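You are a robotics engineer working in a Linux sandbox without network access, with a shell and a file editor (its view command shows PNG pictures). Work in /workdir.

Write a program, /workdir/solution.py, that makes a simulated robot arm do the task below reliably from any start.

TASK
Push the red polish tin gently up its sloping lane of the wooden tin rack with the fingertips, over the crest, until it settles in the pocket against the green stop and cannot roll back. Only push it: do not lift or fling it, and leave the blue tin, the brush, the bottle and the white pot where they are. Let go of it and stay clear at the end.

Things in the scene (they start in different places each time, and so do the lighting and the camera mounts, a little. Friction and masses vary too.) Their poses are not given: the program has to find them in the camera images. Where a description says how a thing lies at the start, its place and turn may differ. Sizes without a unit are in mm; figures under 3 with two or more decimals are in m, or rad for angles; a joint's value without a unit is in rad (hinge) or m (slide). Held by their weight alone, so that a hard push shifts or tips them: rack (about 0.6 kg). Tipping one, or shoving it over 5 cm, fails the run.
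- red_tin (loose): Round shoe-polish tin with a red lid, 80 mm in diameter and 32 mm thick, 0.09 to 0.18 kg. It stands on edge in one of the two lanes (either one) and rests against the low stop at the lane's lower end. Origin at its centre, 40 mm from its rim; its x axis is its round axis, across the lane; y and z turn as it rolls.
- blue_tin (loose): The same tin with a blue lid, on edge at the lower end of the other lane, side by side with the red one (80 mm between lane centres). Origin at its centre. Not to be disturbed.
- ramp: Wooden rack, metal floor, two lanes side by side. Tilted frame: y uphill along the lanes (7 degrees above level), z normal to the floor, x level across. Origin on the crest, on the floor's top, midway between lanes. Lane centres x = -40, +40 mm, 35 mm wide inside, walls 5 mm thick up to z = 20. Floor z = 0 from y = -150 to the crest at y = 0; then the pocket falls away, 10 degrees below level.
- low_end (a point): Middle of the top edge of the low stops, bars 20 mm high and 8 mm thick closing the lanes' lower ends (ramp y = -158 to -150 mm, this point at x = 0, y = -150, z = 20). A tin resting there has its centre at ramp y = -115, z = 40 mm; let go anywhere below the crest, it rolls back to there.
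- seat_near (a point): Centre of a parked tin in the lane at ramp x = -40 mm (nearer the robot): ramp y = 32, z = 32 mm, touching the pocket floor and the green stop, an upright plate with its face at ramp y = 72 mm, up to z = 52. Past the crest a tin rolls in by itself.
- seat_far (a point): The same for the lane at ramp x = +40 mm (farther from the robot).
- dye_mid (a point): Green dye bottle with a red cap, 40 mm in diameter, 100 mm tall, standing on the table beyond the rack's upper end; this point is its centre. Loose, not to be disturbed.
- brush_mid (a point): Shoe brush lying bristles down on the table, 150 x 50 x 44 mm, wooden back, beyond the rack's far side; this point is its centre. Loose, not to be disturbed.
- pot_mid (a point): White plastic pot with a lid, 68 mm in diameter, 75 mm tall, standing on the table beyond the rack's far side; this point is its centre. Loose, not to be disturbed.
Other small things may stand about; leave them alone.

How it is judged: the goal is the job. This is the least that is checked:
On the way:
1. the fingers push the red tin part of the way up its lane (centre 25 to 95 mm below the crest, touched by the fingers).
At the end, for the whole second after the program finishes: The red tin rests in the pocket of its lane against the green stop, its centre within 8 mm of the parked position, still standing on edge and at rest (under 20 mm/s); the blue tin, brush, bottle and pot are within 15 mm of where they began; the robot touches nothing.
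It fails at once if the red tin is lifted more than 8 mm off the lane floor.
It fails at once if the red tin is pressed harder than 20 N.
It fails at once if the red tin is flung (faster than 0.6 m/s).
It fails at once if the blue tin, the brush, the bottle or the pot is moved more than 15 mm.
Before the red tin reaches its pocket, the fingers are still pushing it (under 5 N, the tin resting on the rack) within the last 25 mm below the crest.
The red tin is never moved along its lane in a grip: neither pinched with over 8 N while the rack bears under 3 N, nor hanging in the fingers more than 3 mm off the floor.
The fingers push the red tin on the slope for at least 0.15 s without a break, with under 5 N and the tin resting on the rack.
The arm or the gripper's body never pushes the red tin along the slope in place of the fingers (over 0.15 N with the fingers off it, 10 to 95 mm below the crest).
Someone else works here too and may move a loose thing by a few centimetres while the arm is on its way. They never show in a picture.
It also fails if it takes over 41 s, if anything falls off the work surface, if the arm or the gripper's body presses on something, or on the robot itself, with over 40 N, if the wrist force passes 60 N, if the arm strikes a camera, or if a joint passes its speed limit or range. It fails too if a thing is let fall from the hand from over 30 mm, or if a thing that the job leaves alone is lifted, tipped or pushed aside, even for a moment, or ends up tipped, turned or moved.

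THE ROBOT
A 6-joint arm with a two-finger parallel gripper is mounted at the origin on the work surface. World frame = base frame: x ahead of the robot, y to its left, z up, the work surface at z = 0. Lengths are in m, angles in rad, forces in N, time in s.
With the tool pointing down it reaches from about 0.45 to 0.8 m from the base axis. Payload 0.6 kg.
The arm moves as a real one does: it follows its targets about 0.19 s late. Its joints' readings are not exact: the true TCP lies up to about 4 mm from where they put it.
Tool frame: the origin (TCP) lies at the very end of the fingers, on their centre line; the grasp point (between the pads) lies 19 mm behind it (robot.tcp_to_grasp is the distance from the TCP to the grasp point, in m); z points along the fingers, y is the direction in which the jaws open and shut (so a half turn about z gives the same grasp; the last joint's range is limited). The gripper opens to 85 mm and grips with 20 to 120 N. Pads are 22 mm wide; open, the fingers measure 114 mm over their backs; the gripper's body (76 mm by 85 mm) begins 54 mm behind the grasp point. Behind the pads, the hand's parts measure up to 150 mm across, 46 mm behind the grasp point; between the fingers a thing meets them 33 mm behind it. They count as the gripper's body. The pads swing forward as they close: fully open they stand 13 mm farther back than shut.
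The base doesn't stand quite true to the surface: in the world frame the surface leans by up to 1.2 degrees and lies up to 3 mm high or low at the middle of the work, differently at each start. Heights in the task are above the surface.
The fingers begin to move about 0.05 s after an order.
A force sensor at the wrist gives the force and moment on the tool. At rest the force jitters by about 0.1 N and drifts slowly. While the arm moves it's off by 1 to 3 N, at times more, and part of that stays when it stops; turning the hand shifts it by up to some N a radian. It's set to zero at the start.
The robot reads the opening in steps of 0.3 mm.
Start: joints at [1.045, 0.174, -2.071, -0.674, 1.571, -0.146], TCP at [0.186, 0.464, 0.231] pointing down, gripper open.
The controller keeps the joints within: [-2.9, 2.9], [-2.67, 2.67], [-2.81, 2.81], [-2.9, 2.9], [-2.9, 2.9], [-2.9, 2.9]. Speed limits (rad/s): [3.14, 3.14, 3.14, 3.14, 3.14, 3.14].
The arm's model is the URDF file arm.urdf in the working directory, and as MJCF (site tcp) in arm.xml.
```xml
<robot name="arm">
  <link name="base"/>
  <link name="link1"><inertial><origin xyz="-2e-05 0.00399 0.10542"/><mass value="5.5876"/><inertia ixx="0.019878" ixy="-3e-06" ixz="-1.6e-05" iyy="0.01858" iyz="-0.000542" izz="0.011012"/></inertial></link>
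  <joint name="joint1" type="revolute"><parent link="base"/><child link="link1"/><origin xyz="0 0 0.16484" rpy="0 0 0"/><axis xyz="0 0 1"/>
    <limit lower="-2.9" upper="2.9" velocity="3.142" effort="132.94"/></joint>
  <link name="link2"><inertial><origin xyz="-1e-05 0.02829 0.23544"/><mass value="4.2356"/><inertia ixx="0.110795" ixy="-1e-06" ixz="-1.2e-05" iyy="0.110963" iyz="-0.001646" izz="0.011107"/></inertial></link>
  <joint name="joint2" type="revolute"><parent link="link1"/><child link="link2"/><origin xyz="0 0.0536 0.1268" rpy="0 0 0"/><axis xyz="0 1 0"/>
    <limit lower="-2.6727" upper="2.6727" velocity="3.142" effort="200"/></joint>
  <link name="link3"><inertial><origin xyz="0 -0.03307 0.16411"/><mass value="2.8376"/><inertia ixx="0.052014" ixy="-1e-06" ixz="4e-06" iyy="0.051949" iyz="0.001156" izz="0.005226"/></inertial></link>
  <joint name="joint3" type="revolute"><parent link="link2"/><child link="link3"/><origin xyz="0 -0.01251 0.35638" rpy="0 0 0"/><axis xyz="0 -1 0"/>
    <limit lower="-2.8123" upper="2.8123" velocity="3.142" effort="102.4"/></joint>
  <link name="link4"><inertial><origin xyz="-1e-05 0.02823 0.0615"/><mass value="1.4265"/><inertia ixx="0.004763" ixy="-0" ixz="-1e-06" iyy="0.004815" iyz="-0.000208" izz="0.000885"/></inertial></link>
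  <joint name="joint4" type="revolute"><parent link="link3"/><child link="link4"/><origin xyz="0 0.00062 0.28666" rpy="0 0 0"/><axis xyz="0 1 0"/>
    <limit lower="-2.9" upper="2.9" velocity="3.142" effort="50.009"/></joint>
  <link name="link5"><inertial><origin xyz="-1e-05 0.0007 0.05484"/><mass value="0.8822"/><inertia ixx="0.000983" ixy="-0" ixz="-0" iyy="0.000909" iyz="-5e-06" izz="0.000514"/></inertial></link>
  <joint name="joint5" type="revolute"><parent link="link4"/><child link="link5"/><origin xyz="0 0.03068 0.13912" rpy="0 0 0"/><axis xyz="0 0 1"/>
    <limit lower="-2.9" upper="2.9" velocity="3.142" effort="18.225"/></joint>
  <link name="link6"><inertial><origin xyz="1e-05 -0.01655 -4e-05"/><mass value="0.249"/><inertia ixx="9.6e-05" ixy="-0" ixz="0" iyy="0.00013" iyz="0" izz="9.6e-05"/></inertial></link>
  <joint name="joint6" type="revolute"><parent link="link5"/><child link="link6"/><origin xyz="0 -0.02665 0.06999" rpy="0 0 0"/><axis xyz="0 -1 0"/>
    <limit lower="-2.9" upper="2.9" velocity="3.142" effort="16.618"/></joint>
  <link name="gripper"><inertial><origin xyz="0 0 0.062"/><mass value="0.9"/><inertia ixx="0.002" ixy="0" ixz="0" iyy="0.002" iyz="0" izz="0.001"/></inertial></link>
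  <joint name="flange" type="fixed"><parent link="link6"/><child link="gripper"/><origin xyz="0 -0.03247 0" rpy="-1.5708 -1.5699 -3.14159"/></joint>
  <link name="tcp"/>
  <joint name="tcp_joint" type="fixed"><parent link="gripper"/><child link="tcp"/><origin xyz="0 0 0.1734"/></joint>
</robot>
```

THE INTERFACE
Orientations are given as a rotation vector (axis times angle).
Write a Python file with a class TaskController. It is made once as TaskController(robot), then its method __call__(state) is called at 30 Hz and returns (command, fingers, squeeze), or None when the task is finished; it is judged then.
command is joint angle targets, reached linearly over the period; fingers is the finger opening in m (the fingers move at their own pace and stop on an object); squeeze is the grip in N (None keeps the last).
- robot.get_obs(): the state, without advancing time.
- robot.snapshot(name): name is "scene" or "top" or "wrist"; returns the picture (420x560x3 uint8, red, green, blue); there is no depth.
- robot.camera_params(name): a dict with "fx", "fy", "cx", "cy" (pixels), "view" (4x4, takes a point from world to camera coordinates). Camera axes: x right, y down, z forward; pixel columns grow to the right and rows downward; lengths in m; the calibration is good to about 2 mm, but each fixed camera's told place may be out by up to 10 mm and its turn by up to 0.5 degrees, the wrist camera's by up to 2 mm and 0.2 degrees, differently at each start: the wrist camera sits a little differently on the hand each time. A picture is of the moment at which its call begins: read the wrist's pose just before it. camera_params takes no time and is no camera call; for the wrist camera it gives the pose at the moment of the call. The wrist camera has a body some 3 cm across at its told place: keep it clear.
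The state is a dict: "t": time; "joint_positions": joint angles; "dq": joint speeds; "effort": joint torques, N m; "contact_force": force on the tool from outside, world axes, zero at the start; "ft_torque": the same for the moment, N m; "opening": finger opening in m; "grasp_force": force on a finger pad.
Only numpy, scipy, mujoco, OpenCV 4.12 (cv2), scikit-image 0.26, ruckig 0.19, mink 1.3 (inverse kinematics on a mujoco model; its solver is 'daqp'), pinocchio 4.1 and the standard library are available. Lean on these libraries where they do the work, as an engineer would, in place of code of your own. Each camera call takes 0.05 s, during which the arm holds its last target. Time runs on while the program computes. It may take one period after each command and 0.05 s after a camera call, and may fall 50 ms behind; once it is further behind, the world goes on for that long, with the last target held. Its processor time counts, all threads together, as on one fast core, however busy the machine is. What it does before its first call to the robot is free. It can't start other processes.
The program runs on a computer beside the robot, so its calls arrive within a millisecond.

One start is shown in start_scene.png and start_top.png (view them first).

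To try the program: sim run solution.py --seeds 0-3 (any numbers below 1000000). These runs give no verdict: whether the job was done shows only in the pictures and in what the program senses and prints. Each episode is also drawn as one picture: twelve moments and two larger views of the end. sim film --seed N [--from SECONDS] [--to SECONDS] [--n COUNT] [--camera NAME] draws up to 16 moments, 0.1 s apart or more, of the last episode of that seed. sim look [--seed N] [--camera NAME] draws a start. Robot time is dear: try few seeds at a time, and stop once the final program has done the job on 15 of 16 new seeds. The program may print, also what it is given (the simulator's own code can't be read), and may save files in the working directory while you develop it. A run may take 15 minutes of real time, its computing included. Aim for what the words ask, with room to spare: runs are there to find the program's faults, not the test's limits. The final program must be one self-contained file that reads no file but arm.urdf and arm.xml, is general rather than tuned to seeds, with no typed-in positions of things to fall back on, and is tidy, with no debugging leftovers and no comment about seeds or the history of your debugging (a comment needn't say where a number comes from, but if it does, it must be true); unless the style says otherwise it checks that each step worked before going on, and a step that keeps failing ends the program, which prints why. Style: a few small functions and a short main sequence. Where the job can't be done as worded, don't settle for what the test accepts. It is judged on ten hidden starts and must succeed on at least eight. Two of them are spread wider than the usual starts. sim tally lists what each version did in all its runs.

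View /workdir/start_scene.png

View /workdir/start_top.png

```bash
cd /workdir; ls -la; cat arm.xml; sim --help; sim run --help; sim look --help; sim film --help; nproc
```

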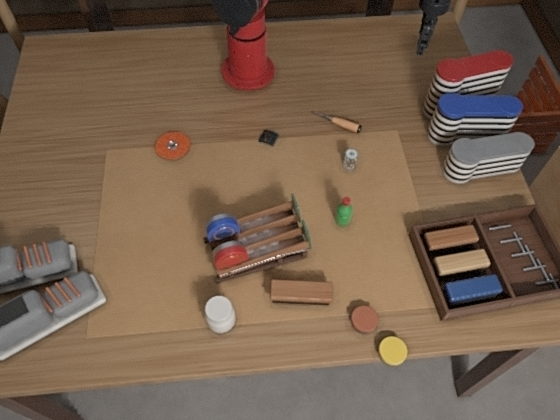

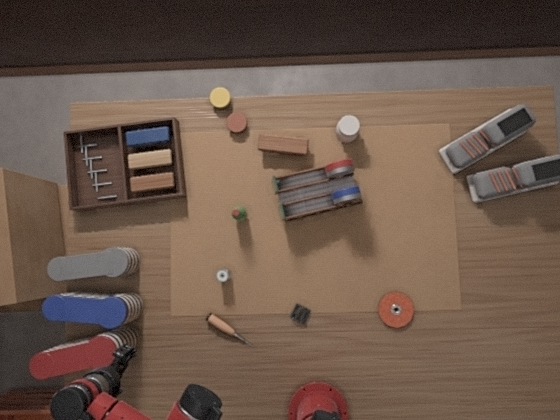

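```text
total 676
drwxr-xr-x  3 agent agent   4096 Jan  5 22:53 .
drwxr-xr-x 23 root  root    4096 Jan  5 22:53 ..
-rw-r--r--  1 agent agent   3061 Jan  1  1970 arm.urdf
-rw-r--r--  1 agent agent   2100 Jan  1  1970 arm.xml
drwxr-xr-x  2 agent agent   4096 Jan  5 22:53 pics
-rw-r--r--  1 agent agent 328108 Jan  1  1970 start_scene.png
-rw-r--r--  1 agent agent 338812 Jan  1  1970 start_top.png
<mujoco model="arm">
  <compiler angle="radian" eulerseq="XYZ"/>
  <worldbody>
    <body name="link1" pos="0 0 0.16484" euler="0 0 0">
      <joint name="joint1" axis="0 0 1" range="-2.9 2.9" armature="1.93"/>
      <inertial pos="-2e-05 0.00399 0.10542" mass="5.5876" fullinertia="0.019878 0.01858 0.011012 -3e-06 -1.6e-05 -0.000542"/>
      <body name="link2" pos="0 0.0536 0.1268" euler="0 0 0">
        <joint name="joint2" axis="0 1 0" range="-2.6727 2.6727" armature="3.21"/>
        <inertial pos="-1e-05 0.02829 0.23544" mass="4.2356" fullinertia="0.110795 0.110963 0.011107 -1e-06 -1.2e-05 -0.001646"/>
        <body name="link3" pos="0 -0.01251 0.35638" euler="0 0 0">
          <joint name="joint3" axis="0 -1 0" range="-2.8123 2.8123" armature="1.12"/>
          <inertial pos="0 -0.03307 0.16411" mass="2.8376" fullinertia="0.052014 0.051949 0.005226 -1e-06 4e-06 0.001156"/>
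          <body name="link4" pos="0 0.00062 0.28666" euler="0 0 0">
            <joint name="joint4" axis="0 1 0" range="-2.9 2.9" armature="0.336"/>
            <inertial pos="-1e-05 0.02823 0.0615" mass="1.4265" fullinertia="0.004763 0.004815 0.000885 -0 -1e-06 -0.000208"/>
            <body name="link5" pos="0 0.03068 0.13912" euler="0 0 0">
              <joint name="joint5" axis="0 0 1" range="-2.9 2.9" armature="0.106"/>
              <inertial pos="-1e-05 0.0007 0.05484" mass="0.8822" fullinertia="0.000983 0.000909 0.000514 -0 -0 -5e-06"/>
              <body name="link6" pos="0 -0.02665 0.06999" euler="0 0 0">
                <joint name="joint6" axis="0 -1 0" range="-2.9 2.9" armature="0.0956"/>
                <inertial pos="1e-05 -0.01655 -4e-05" mass="0.249" fullinertia="9.6e-05 0.00013 9.6e-05 -0 0 0"/>
                <body name="gripper" pos="0 -0.03247 0" euler="-1.5708 -1.5699 -3.14159">
                  <inertial pos="0 0 0.062" mass="0.9" diaginertia="0.002 0.002 0.001"/>
                  <site name="tcp" pos="0 0 0.1734"/>
                </body>
              </body>
            </body>
          </body>
        </body>
      </body>
    </body>
  </worldbody>
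</mujoco>usage: sim [-h] {run,look,film,tally} ...

positional arguments:
  {run,look,film,tally}

options:
  -h, --help            show this help message and exit
usage: sim run [-h] [--seeds SEEDS] [--film] program

positional arguments:
  program

options:
  -h, --help     show this help message and exit
  --seeds SEEDS
  --film
usage: sim look [-h] [--seed SEED] [--camera CAMERA]

options:
  -h, --help       show this help message and exit
  --seed SEED
  --camera CAMERA
usage: sim film [-h] [--seed SEED] [--from START] [--to STOP] [--n N]
                [--camera CAMERA]

options:
  -h, --help       show this help message and exit
  --seed SEED
  --from START
  --to STOP
  --n N
  --camera CAMERA
4
```

```bash
cd /workdir; for s in 0 1 2 3 4 5; do sim look --seed $s; done; sim look --seed 0 --camera wrist;  sim look --seed 0 --camera top; ls -la pics; sim tally
```

```text
picture: /workdir/pics/look_1.png
picture: /workdir/pics/look_2.png
picture: /workdir/pics/look_3.png
picture: /workdir/pics/look_4.png
picture: /workdir/pics/look_5.png
picture: /workdir/pics/look_6.png
picture: /workdir/pics/look_7.png
picture: /workdir/pics/look_8.png
total 2588
drwxr-xr-x 2 agent agent   4096 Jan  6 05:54 .
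drwxr-xr-x 3 agent agent   4096 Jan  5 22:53 ..
-rw-r--r-- 1 agent agent 323242 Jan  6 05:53 look_1.png
-rw-r--r-- 1 agent agent 334105 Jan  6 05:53 look_2.png
-rw-r--r-- 1 agent agent 324980 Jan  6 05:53 look_3.png
-rw-r--r-- 1 agent agent 326715 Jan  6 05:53 look_4.png
-rw-r--r-- 1 agent agent 325251 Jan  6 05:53 look_5.png
-rw-r--r-- 1 agent agent 327539 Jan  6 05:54 look_6.png
-rw-r--r-- 1 agent agent 341904 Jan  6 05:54 look_7.png
-rw-r--r-- 1 agent agent 326452 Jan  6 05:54 look_8.png
no runs yet
```

```bash
cd /workdir; python -c "
import cv2,numpy as np
I=[cv2.imread(f'pics/look_{i}.png') for i in range(1,9)]
print([i.shape for i in I])
I.append(I[0]*0)
cv2.imwrite('m.png',np.vstack([np.hstack(I[i*3:i*3+3]) for i in range(3)]))"
```

View /workdir/m.png

```text
[(420, 560, 3), (420, 560, 3), (420, 560, 3), (420, 560, 3), (420, 560, 3), (420, 560, 3), (420, 560, 3), (420, 560, 3)]
```

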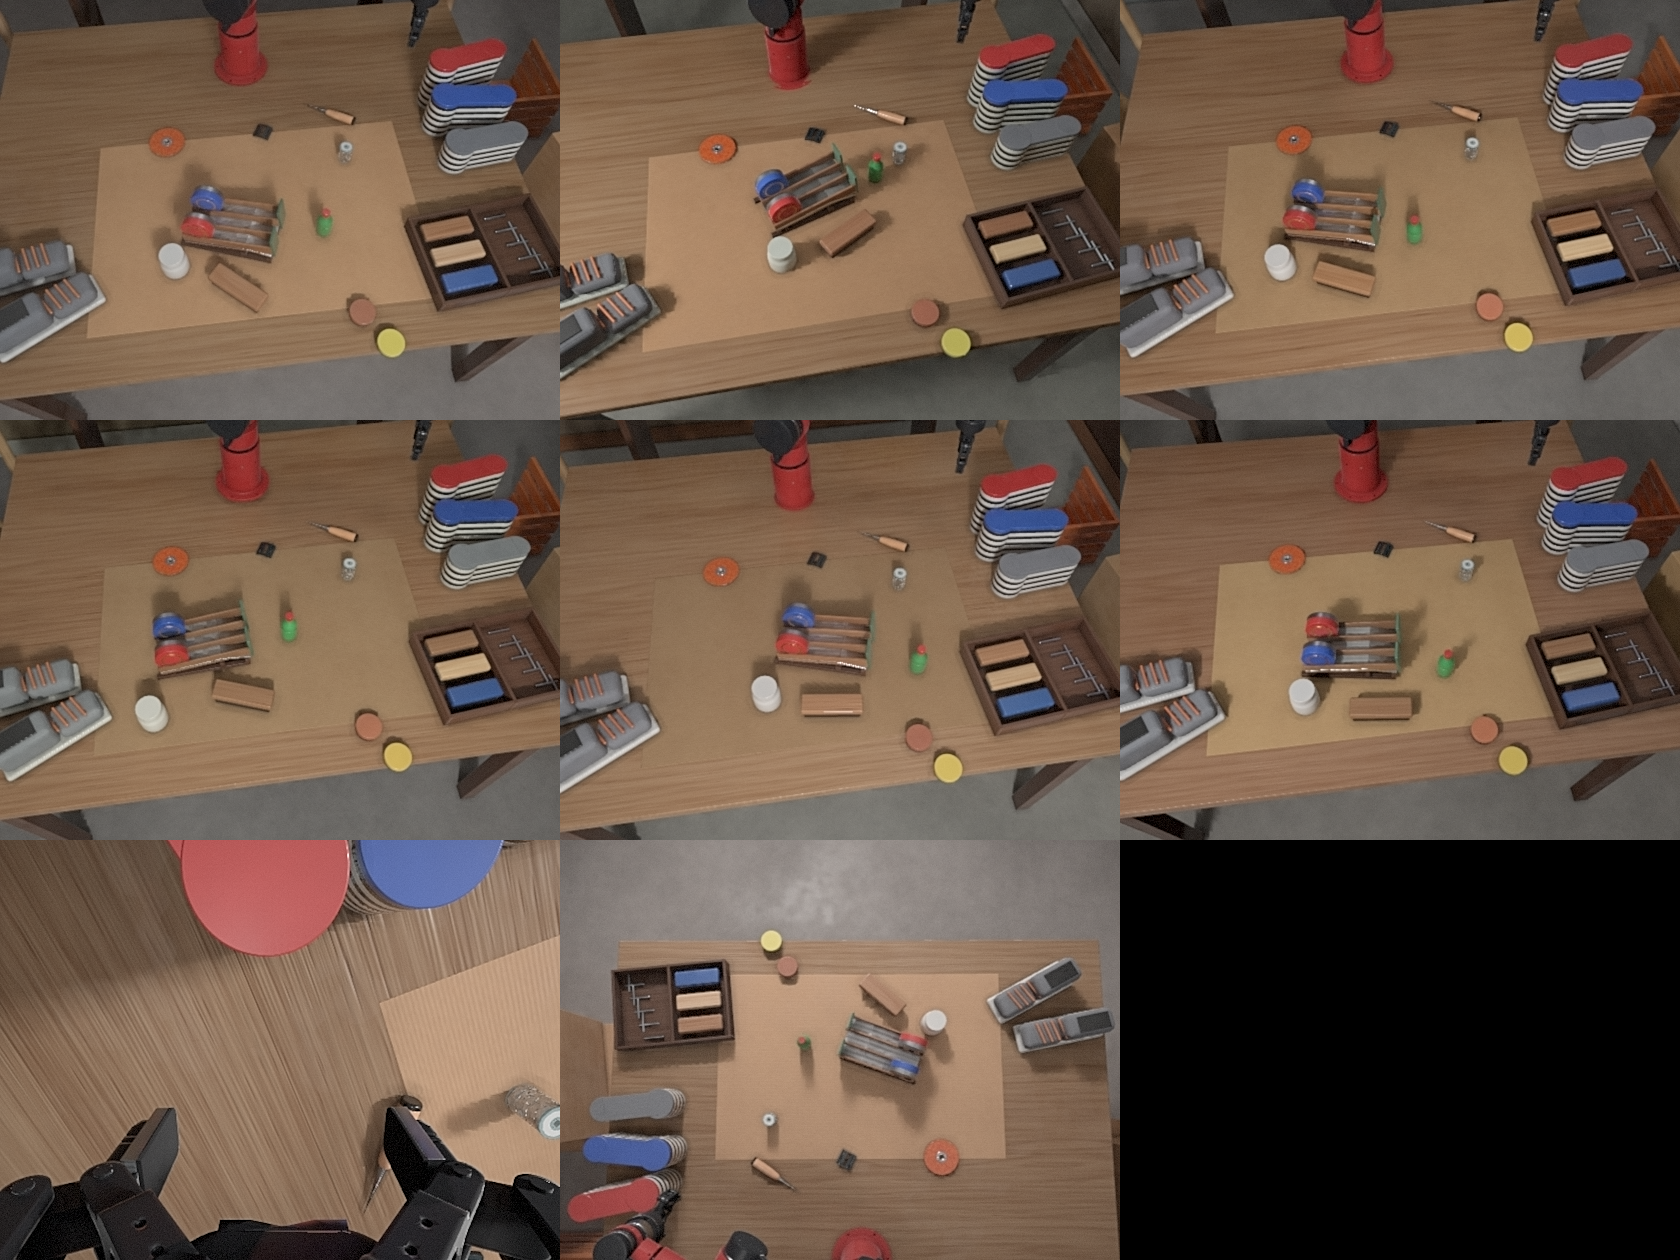

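```bash
cd /workdir; mkdir -p dev; cat > dev/probe0.py <<'E'
import numpy as np, pickle, time
class TaskController:
    def __init__(s, robot): s.r=robot
    def __call__(s, st):
        d={n:(s.r.camera_params(n), s.r.snapshot(n)) for n in ('scene','top','wrist')}
        d['st']=st
        np.set_printoptions(precision=4,suppress=True)
        for n in ('scene','top','wrist'):
            p=d[n][0]; print(n,{k:v for k,v in p.items() if k!='view'}); print(np.linalg.inv(p['view']))
        print(st, s.r.tcp_to_grasp, dir(s.r))
        pickle.dump(d,open('/workdir/dev/p0.pkl','wb'))
        return None
E
sim run dev/probe0.py --seeds 0; ls dev
python -c "
import cv2,numpy as np
a=cv2.imread('start_scene.png')[170:310,180:340];b=cv2.imread('start_top.png')[120:260,240:400]
cv2.imwrite('m.png',cv2.resize(np.hstack([a,b]),None,fx=5,fy=5,interpolation=cv2.INTER_CUBIC))
import mujoco
m=mujoco.MjModel.from_xml_path('arm.xml');d=mujoco.MjData(m);d.qpos[:]=[1.045, 0.174, -2.071, -0.674, 1.571, -0.146];mujoco.mj_forward(m,d);print(d.site_xpos,d.site_xmat.reshape(3,3))"
```

View /workdir/m.png

```text
seed 0: ran (1.45 s)
  peaks (forces smoothed over 0.04 s; joint_speed as a share of its limit): {'wrist_N': 0.03, 'joint_speed': 0.0}
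  printed:
    scene {'fx': 509.2273345906604, 'fy': 509.2273345906604, 'cx': 279.1720527826606, 'cy': 208.81032522118574}
    [[ 0.1239  0.8518 -0.509   1.2357]
     [ 0.9921 -0.0971  0.0791 -0.0448]
     [ 0.018  -0.5148 -0.8571  1.188 ]
     [ 0.      0.      0.      1.    ]]
    top {'fx': 439.4511369659899, 'fy': 439.4511369659899, 'cx': 286.9893373436513, 'cy': 209.22036646508454}
    [[-0.0102 -0.9946  0.1029  0.4753]
     [-0.9999  0.0111  0.0086  0.0281]
     [-0.0097 -0.1028 -0.9947  1.3325]
     [ 0.      0.      0.      1.    ]]
    wrist {'fx': 352.5533303339597, 'fy': 352.5533303339597, 'cx': 279.06343047324646, 'cy': 201.1436458043447}
    [[ 0.9285 -0.3542 -0.1115  0.2138]
     [-0.3713 -0.885  -0.2808  0.5348]
     [ 0.0008  0.3021 -0.9533  0.3714]
     [ 0.      0.      0.      1.    ]]
    {'t': 0.0, 'joint_positions': array([ 1.0447,  0.1737, -2.0709, -0.6686,  1.5708, -0.1462]), 'dq': array([ 0.0007, -0.0006,  0.0001, -0.0006, -0.0004, -0.0001]), 'effort': array([ -0.0748, -24.483 ,  17.3114,  -4.6356,  -0.0103,   0.0217]), 'contact_force': array([0., 0., 0.]), 'ft_torque': array([-0.    , -0.0005,  0.0003]), 'grasp_force': 0.0, 'opening': 0.08533999999999999} 0.0187 ['MotionError', '__class__', '__delattr__', '__dict__', '__dir__', '__doc__', '__eq__', '__format__', '__ge__', '__getattribute__', '__getstate__', '__gt__', '__hash__', '__init__', '__init_subclass__', '__le__', '__lt__', '__module__', '__ne__', '__new__', '__reduce__', '__reduce_ex__', '__repr__', '__setattr__', '__sizeof__', '__str__', '__subclasshook__', '__weakref__', 'camera_params', 'get_obs', 'snapshot', 'tcp_to_grasp']
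1 run
p0.pkl
probe0.py
[[0.18563838 0.46423486 0.23112134]] [[ 3.71563619e-01  9.28407454e-01 -2.77440187e-04]
 [ 9.28407479e-01 -3.71563651e-01 -7.43190353e-05]
 [-1.72085035e-04 -2.29963295e-04 -9.99999959e-01]]
```

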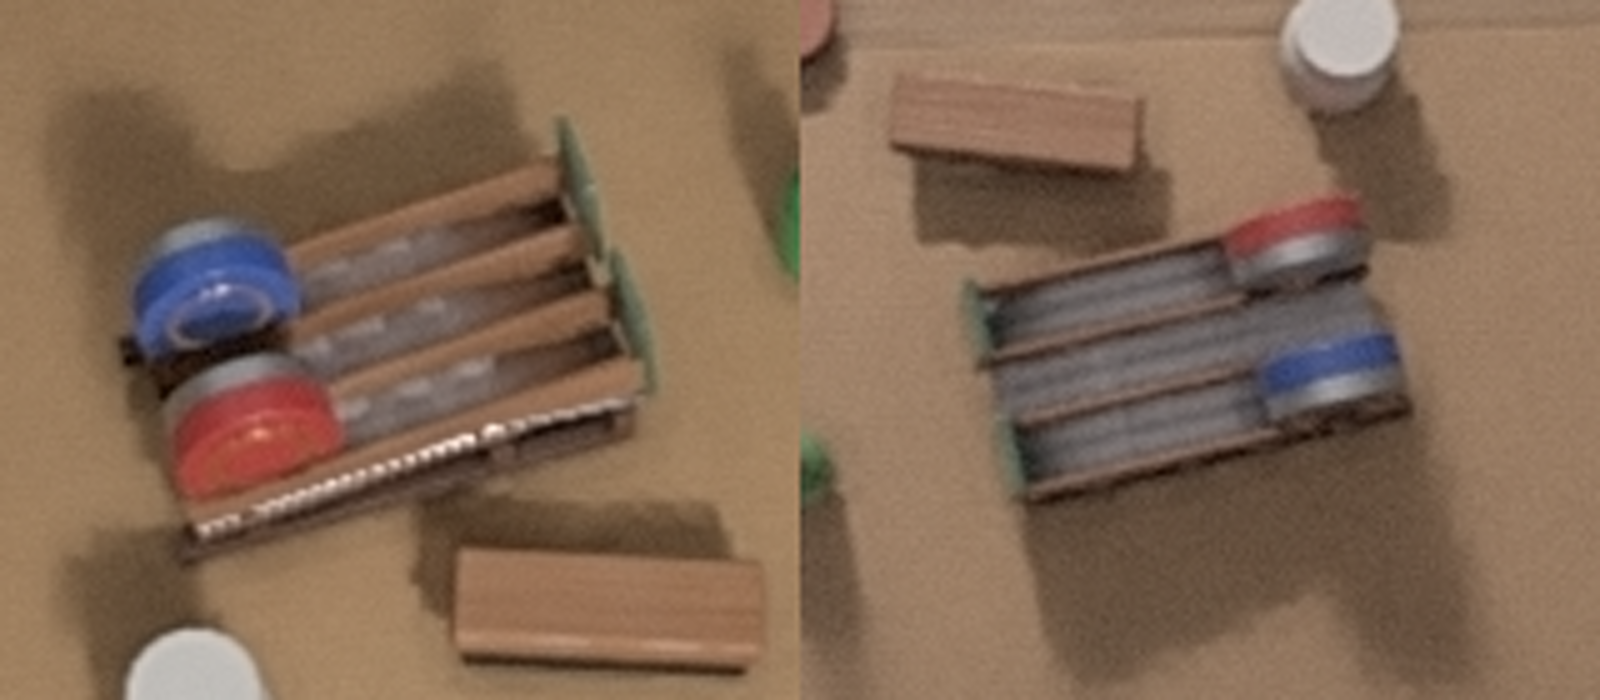

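```bash
cd /workdir; for s in 1 2 3 4 5; do sim look --seed $s --camera top; done; cat > dev/c.py <<'E'
import cv2,numpy as np,pickle
np.set_printoptions(precision=3,suppress=True)
d=pickle.load(open('dev/p0.pkl','rb'))
def masks(im):
    h,s,v=cv2.split(cv2.cvtColor(cv2.GaussianBlur(im,(3,3),0),cv2.COLOR_RGB2HSV))
    return [((h<5)|(h>170))&(s>110)&(v>50),(h>35)&(h<90)&(s>45)&(v>30),(h>100)&(h<130)&(s>100)&(v>40)]
out=[]
for f in ['start_top.png']+[f'pics/look_{i}.png' for i in (8,9,10,11,12,13,1,2)]:
    im=cv2.imread(f)[...,::-1].copy(); o=im//2
    for k,m in enumerate(masks(im)): o[m]=np.eye(3)[k]*255
    out.append(o[...,::-1])
cv2.imwrite('m.png',np.vstack([np.hstack(out[i*3:i*3+3]) for i in range(3)]))
for n in ('top','scene'):
    p,im=d[n];T=np.linalg.inv(p['view'])
    for k,m in enumerate(masks(im)):
        _,_,st,c=cv2.connectedComponentsWithStats(m.astype('u1'))
        for a,u in zip(st[1:,4],c[1:]):
            if a>8:
                r=T[:3,:3]@[(u[0]-p['cx'])/p['fx'],(u[1]-p['cy'])/p['fy'],1]
                print(n,'rgb'[k],a,u,[ (T[:3,3]+r*(z-T[2,3])/r[2])[:2] for z in (.06,.1)])
E
python dev/c.py
```

View /workdir/m.png

```text
picture: /workdir/pics/look_9.png
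picture: /workdir/pics/look_10.png
picture: /workdir/pics/look_11.png
picture: /workdir/pics/look_12.png
picture: /workdir/pics/look_13.png
top r 138 [353.964 198.297] [array([ 0.637, -0.156]), array([ 0.632, -0.151])]
top r 2389 [ 54.04  361.506] [array([0.182, 0.701]), array([0.191, 0.68 ])]
top r 882 [ 89.868 408.049] [array([0.055, 0.595]), array([0.068, 0.577])]
top r 1432 [300.592 405.154] [array([0.058, 0.007]), array([0.072, 0.007])]
top r 59 [160.949 416.102] [array([0.032, 0.396]), array([0.046, 0.384])]
top g 24 [246.   204.25] [array([0.623, 0.159]), array([0.618, 0.154])]
top b 347 [134.683 137.424] [array([0.826, 0.489]), array([0.815, 0.475])]
top b 97 [344.062 225.443] [array([ 0.558, -0.126]), array([ 0.555, -0.121])]
top b 1962 [ 67.804 311.902] [array([0.319, 0.668]), array([0.324, 0.648])]
scene r 2763 [240.538  50.798] [array([-0.028,  0.01 ]), array([0.017, 0.008])]
scene r 1497 [466.113  54.365] [array([0.063, 0.723]), array([0.105, 0.696])]
scene r 16 [325.5 212. ] [array([0.589, 0.177]), array([0.612, 0.169])]
scene r 434 [197.465 226.447] [array([ 0.594, -0.152]), array([ 0.617, -0.148])]
scene g 225 [323.8   225.627] [array([0.628, 0.166]), array([0.65 , 0.158])]
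scene g 16 [271.812 237.812] [array([0.648, 0.031]), array([0.669, 0.028])]
scene b 1745 [471.438  95.613] [array([0.237, 0.684]), array([0.272, 0.658])]
scene b 213 [208.418 196.704] [array([ 0.508, -0.12 ]), array([ 0.534, -0.117])]
scene b 37 [205.541 203.973] [array([ 0.53 , -0.129]), array([ 0.555, -0.126])]
scene b 902 [469.85  278.894] [array([0.813, 0.491]), array([0.828, 0.472])]
```

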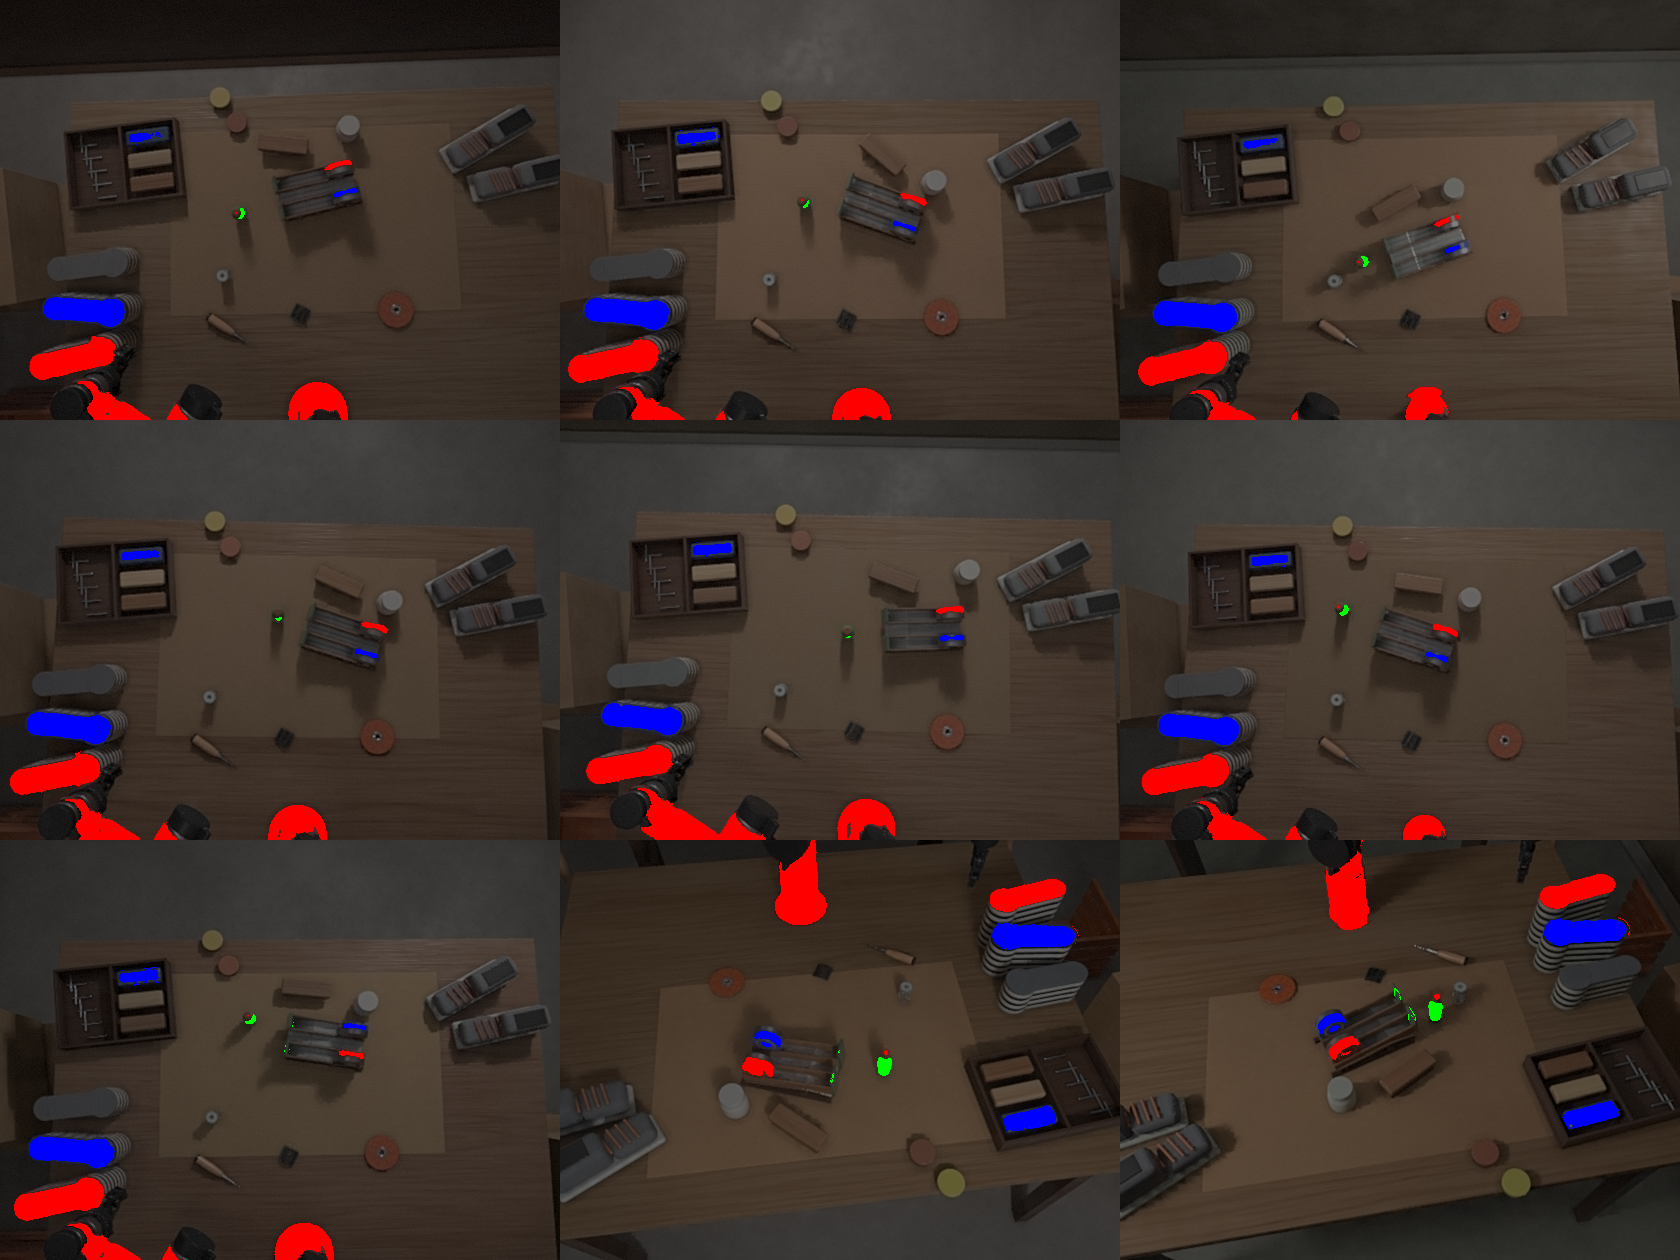

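```bash
cd /workdir; cat > dev/probe1.py <<'E'
import numpy as np, pickle, cv2, mujoco, mink, time
from scipy.spatial.transform import Rotation as Rot, Slerp
def masks(im):
    h,s,v=cv2.split(cv2.cvtColor(cv2.GaussianBlur(im,(3,3),0),cv2.COLOR_RGB2HSV))
    return [((h<5)|(h>170))&(s>110)&(v>50),(h>100)&(h<130)&(s>100)&(v>40)]
class TaskController:
    def __init__(s, robot):
        s.m=mujoco.MjModel.from_xml_path('arm.xml'); s.c=mink.Configuration(s.m)
        s.task=mink.FrameTask('tcp','site',1.,.3)
        s.r=robot; s.g=s.main(); s.log=[]; s.views=[]
    def __call__(s, st):
        s.st=st; s.log.append((st,s.c.q.copy())); return next(s.g,None)
    def move(s,p,R,T):
        X=s.c.get_transform_frame_to_world('tcp','site').as_matrix()
        sl=Slerp([0,1],Rot.from_matrix([X[:3,:3],R]))
        for u in np.linspace(0,1,int(T*30)+1)[1:]:
            u=min(1,u**3*(10-15*u+6*u*u))
            M=np.eye(4);M[:3,:3]=sl(u).as_matrix();M[:3,3]=X[:3,3]+u*(p-X[:3,3])
            s.task.set_target(mink.SE3.from_matrix(M))
            for _ in range(3): s.c.integrate_inplace(mink.solve_ik(s.c,[s.task],1.,'daqp',damping=1e-6),1.)
            yield s.c.q.copy(),0.,20.
        for _ in range(18): yield s.c.q.copy(),0.,20.
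    def snap(s,n):
        st=s.r.get_obs();p=s.r.camera_params(n); im=s.r.snapshot(n); s.views.append((n,p,im,st)); return p,im
    def main(s):
        s.c.update(s.st['joint_positions'])
        s.snap('scene');p,im=s.snap('top');T=np.linalg.inv(p['view']);P=[]
        for m in masks(im):
            _,_,st,c=cv2.connectedComponentsWithStats(m.astype('u1'));L=[]
            for a,u in zip(st[1:,4],c[1:]):
                if 25<a<400:
                    r=T[:3,:3]@[(u[0]-p['cx'])/p['fx'],(u[1]-p['cy'])/p['fy'],1];L.append(T[:3,3]+r*(.12-T[2,3])/r[2])
            P.append(L)
        a,b=min(((a,b) for a in P[0] for b in P[1]),key=lambda ab:abs(np.linalg.norm(ab[0]-ab[1])-.08))
        x=(a-b)/np.linalg.norm(a-b); x*=np.sign(x[0]); z=np.array([0,0,1.]); y=np.cross(z,x); mid=(a+b)/2
        print(a,b)
        def R(t): return np.c_[y,x,-z]@Rot.from_euler('y',t,degrees=True).as_matrix()
        X=s.c.get_transform_frame_to_world('tcp','site').as_matrix()
        yield from s.move(mid+y*.04+z*.15,R(0),3); s.snap('wrist')
        yield from s.move(mid-y*.02+z*.11,R(25),1.5); s.snap('wrist')
        yield from s.move(a-x*.008-y*.07+z*.09,R(25),1.2); s.snap('wrist')
        yield from s.move(a-x*.008-y*.08+z*.02,R(25),1.2); s.snap('wrist');s.snap('scene');s.snap('top')
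        pickle.dump((s.views,s.log),open('/workdir/dev/p1_%d.pkl'%(a[0]*1000),'wb'))
E
sim run dev/probe1.py --seeds 1; sim run dev/probe1.py --seeds 5; ls dev
python -c "
import cv2,numpy as np,pickle,glob
I=[v[2][...,::-1] for f in sorted(glob.glob('dev/p1_*')) for v in pickle.load(open(f,'rb'))[0][2:]]
cv2.imwrite('m.png',np.vstack([np.hstack(I[i*3:i*3+3]) for i in range(4)]))"
```

View /workdir/m.png

```text
seed 1: ran (11.0 s)
  peaks (forces smoothed over 0.04 s; joint_speed as a share of its limit): {'wrist_N': 0.45, 'joint_speed': 0.41}
  printed:
    [ 0.55636345 -0.03819258  0.12      ] [ 0.47945288 -0.06306199  0.12      ]
seed 1 drawn, picture: /workdir/pics/film_2_1.png
1 run
seed 5: ran (11.0 s)
  peaks (forces smoothed over 0.04 s; joint_speed as a share of its limit): {'wrist_N': 0.53, 'joint_speed': 0.36}
  printed:
    [ 0.57060588 -0.13603112  0.12      ] [ 0.6486163  -0.14735253  0.12      ]
seed 5 drawn, picture: /workdir/pics/film_3_5.png
1 run
c.py
p0.pkl
p1_556.pkl
p1_570.pkl
probe0.py
probe1.py
```

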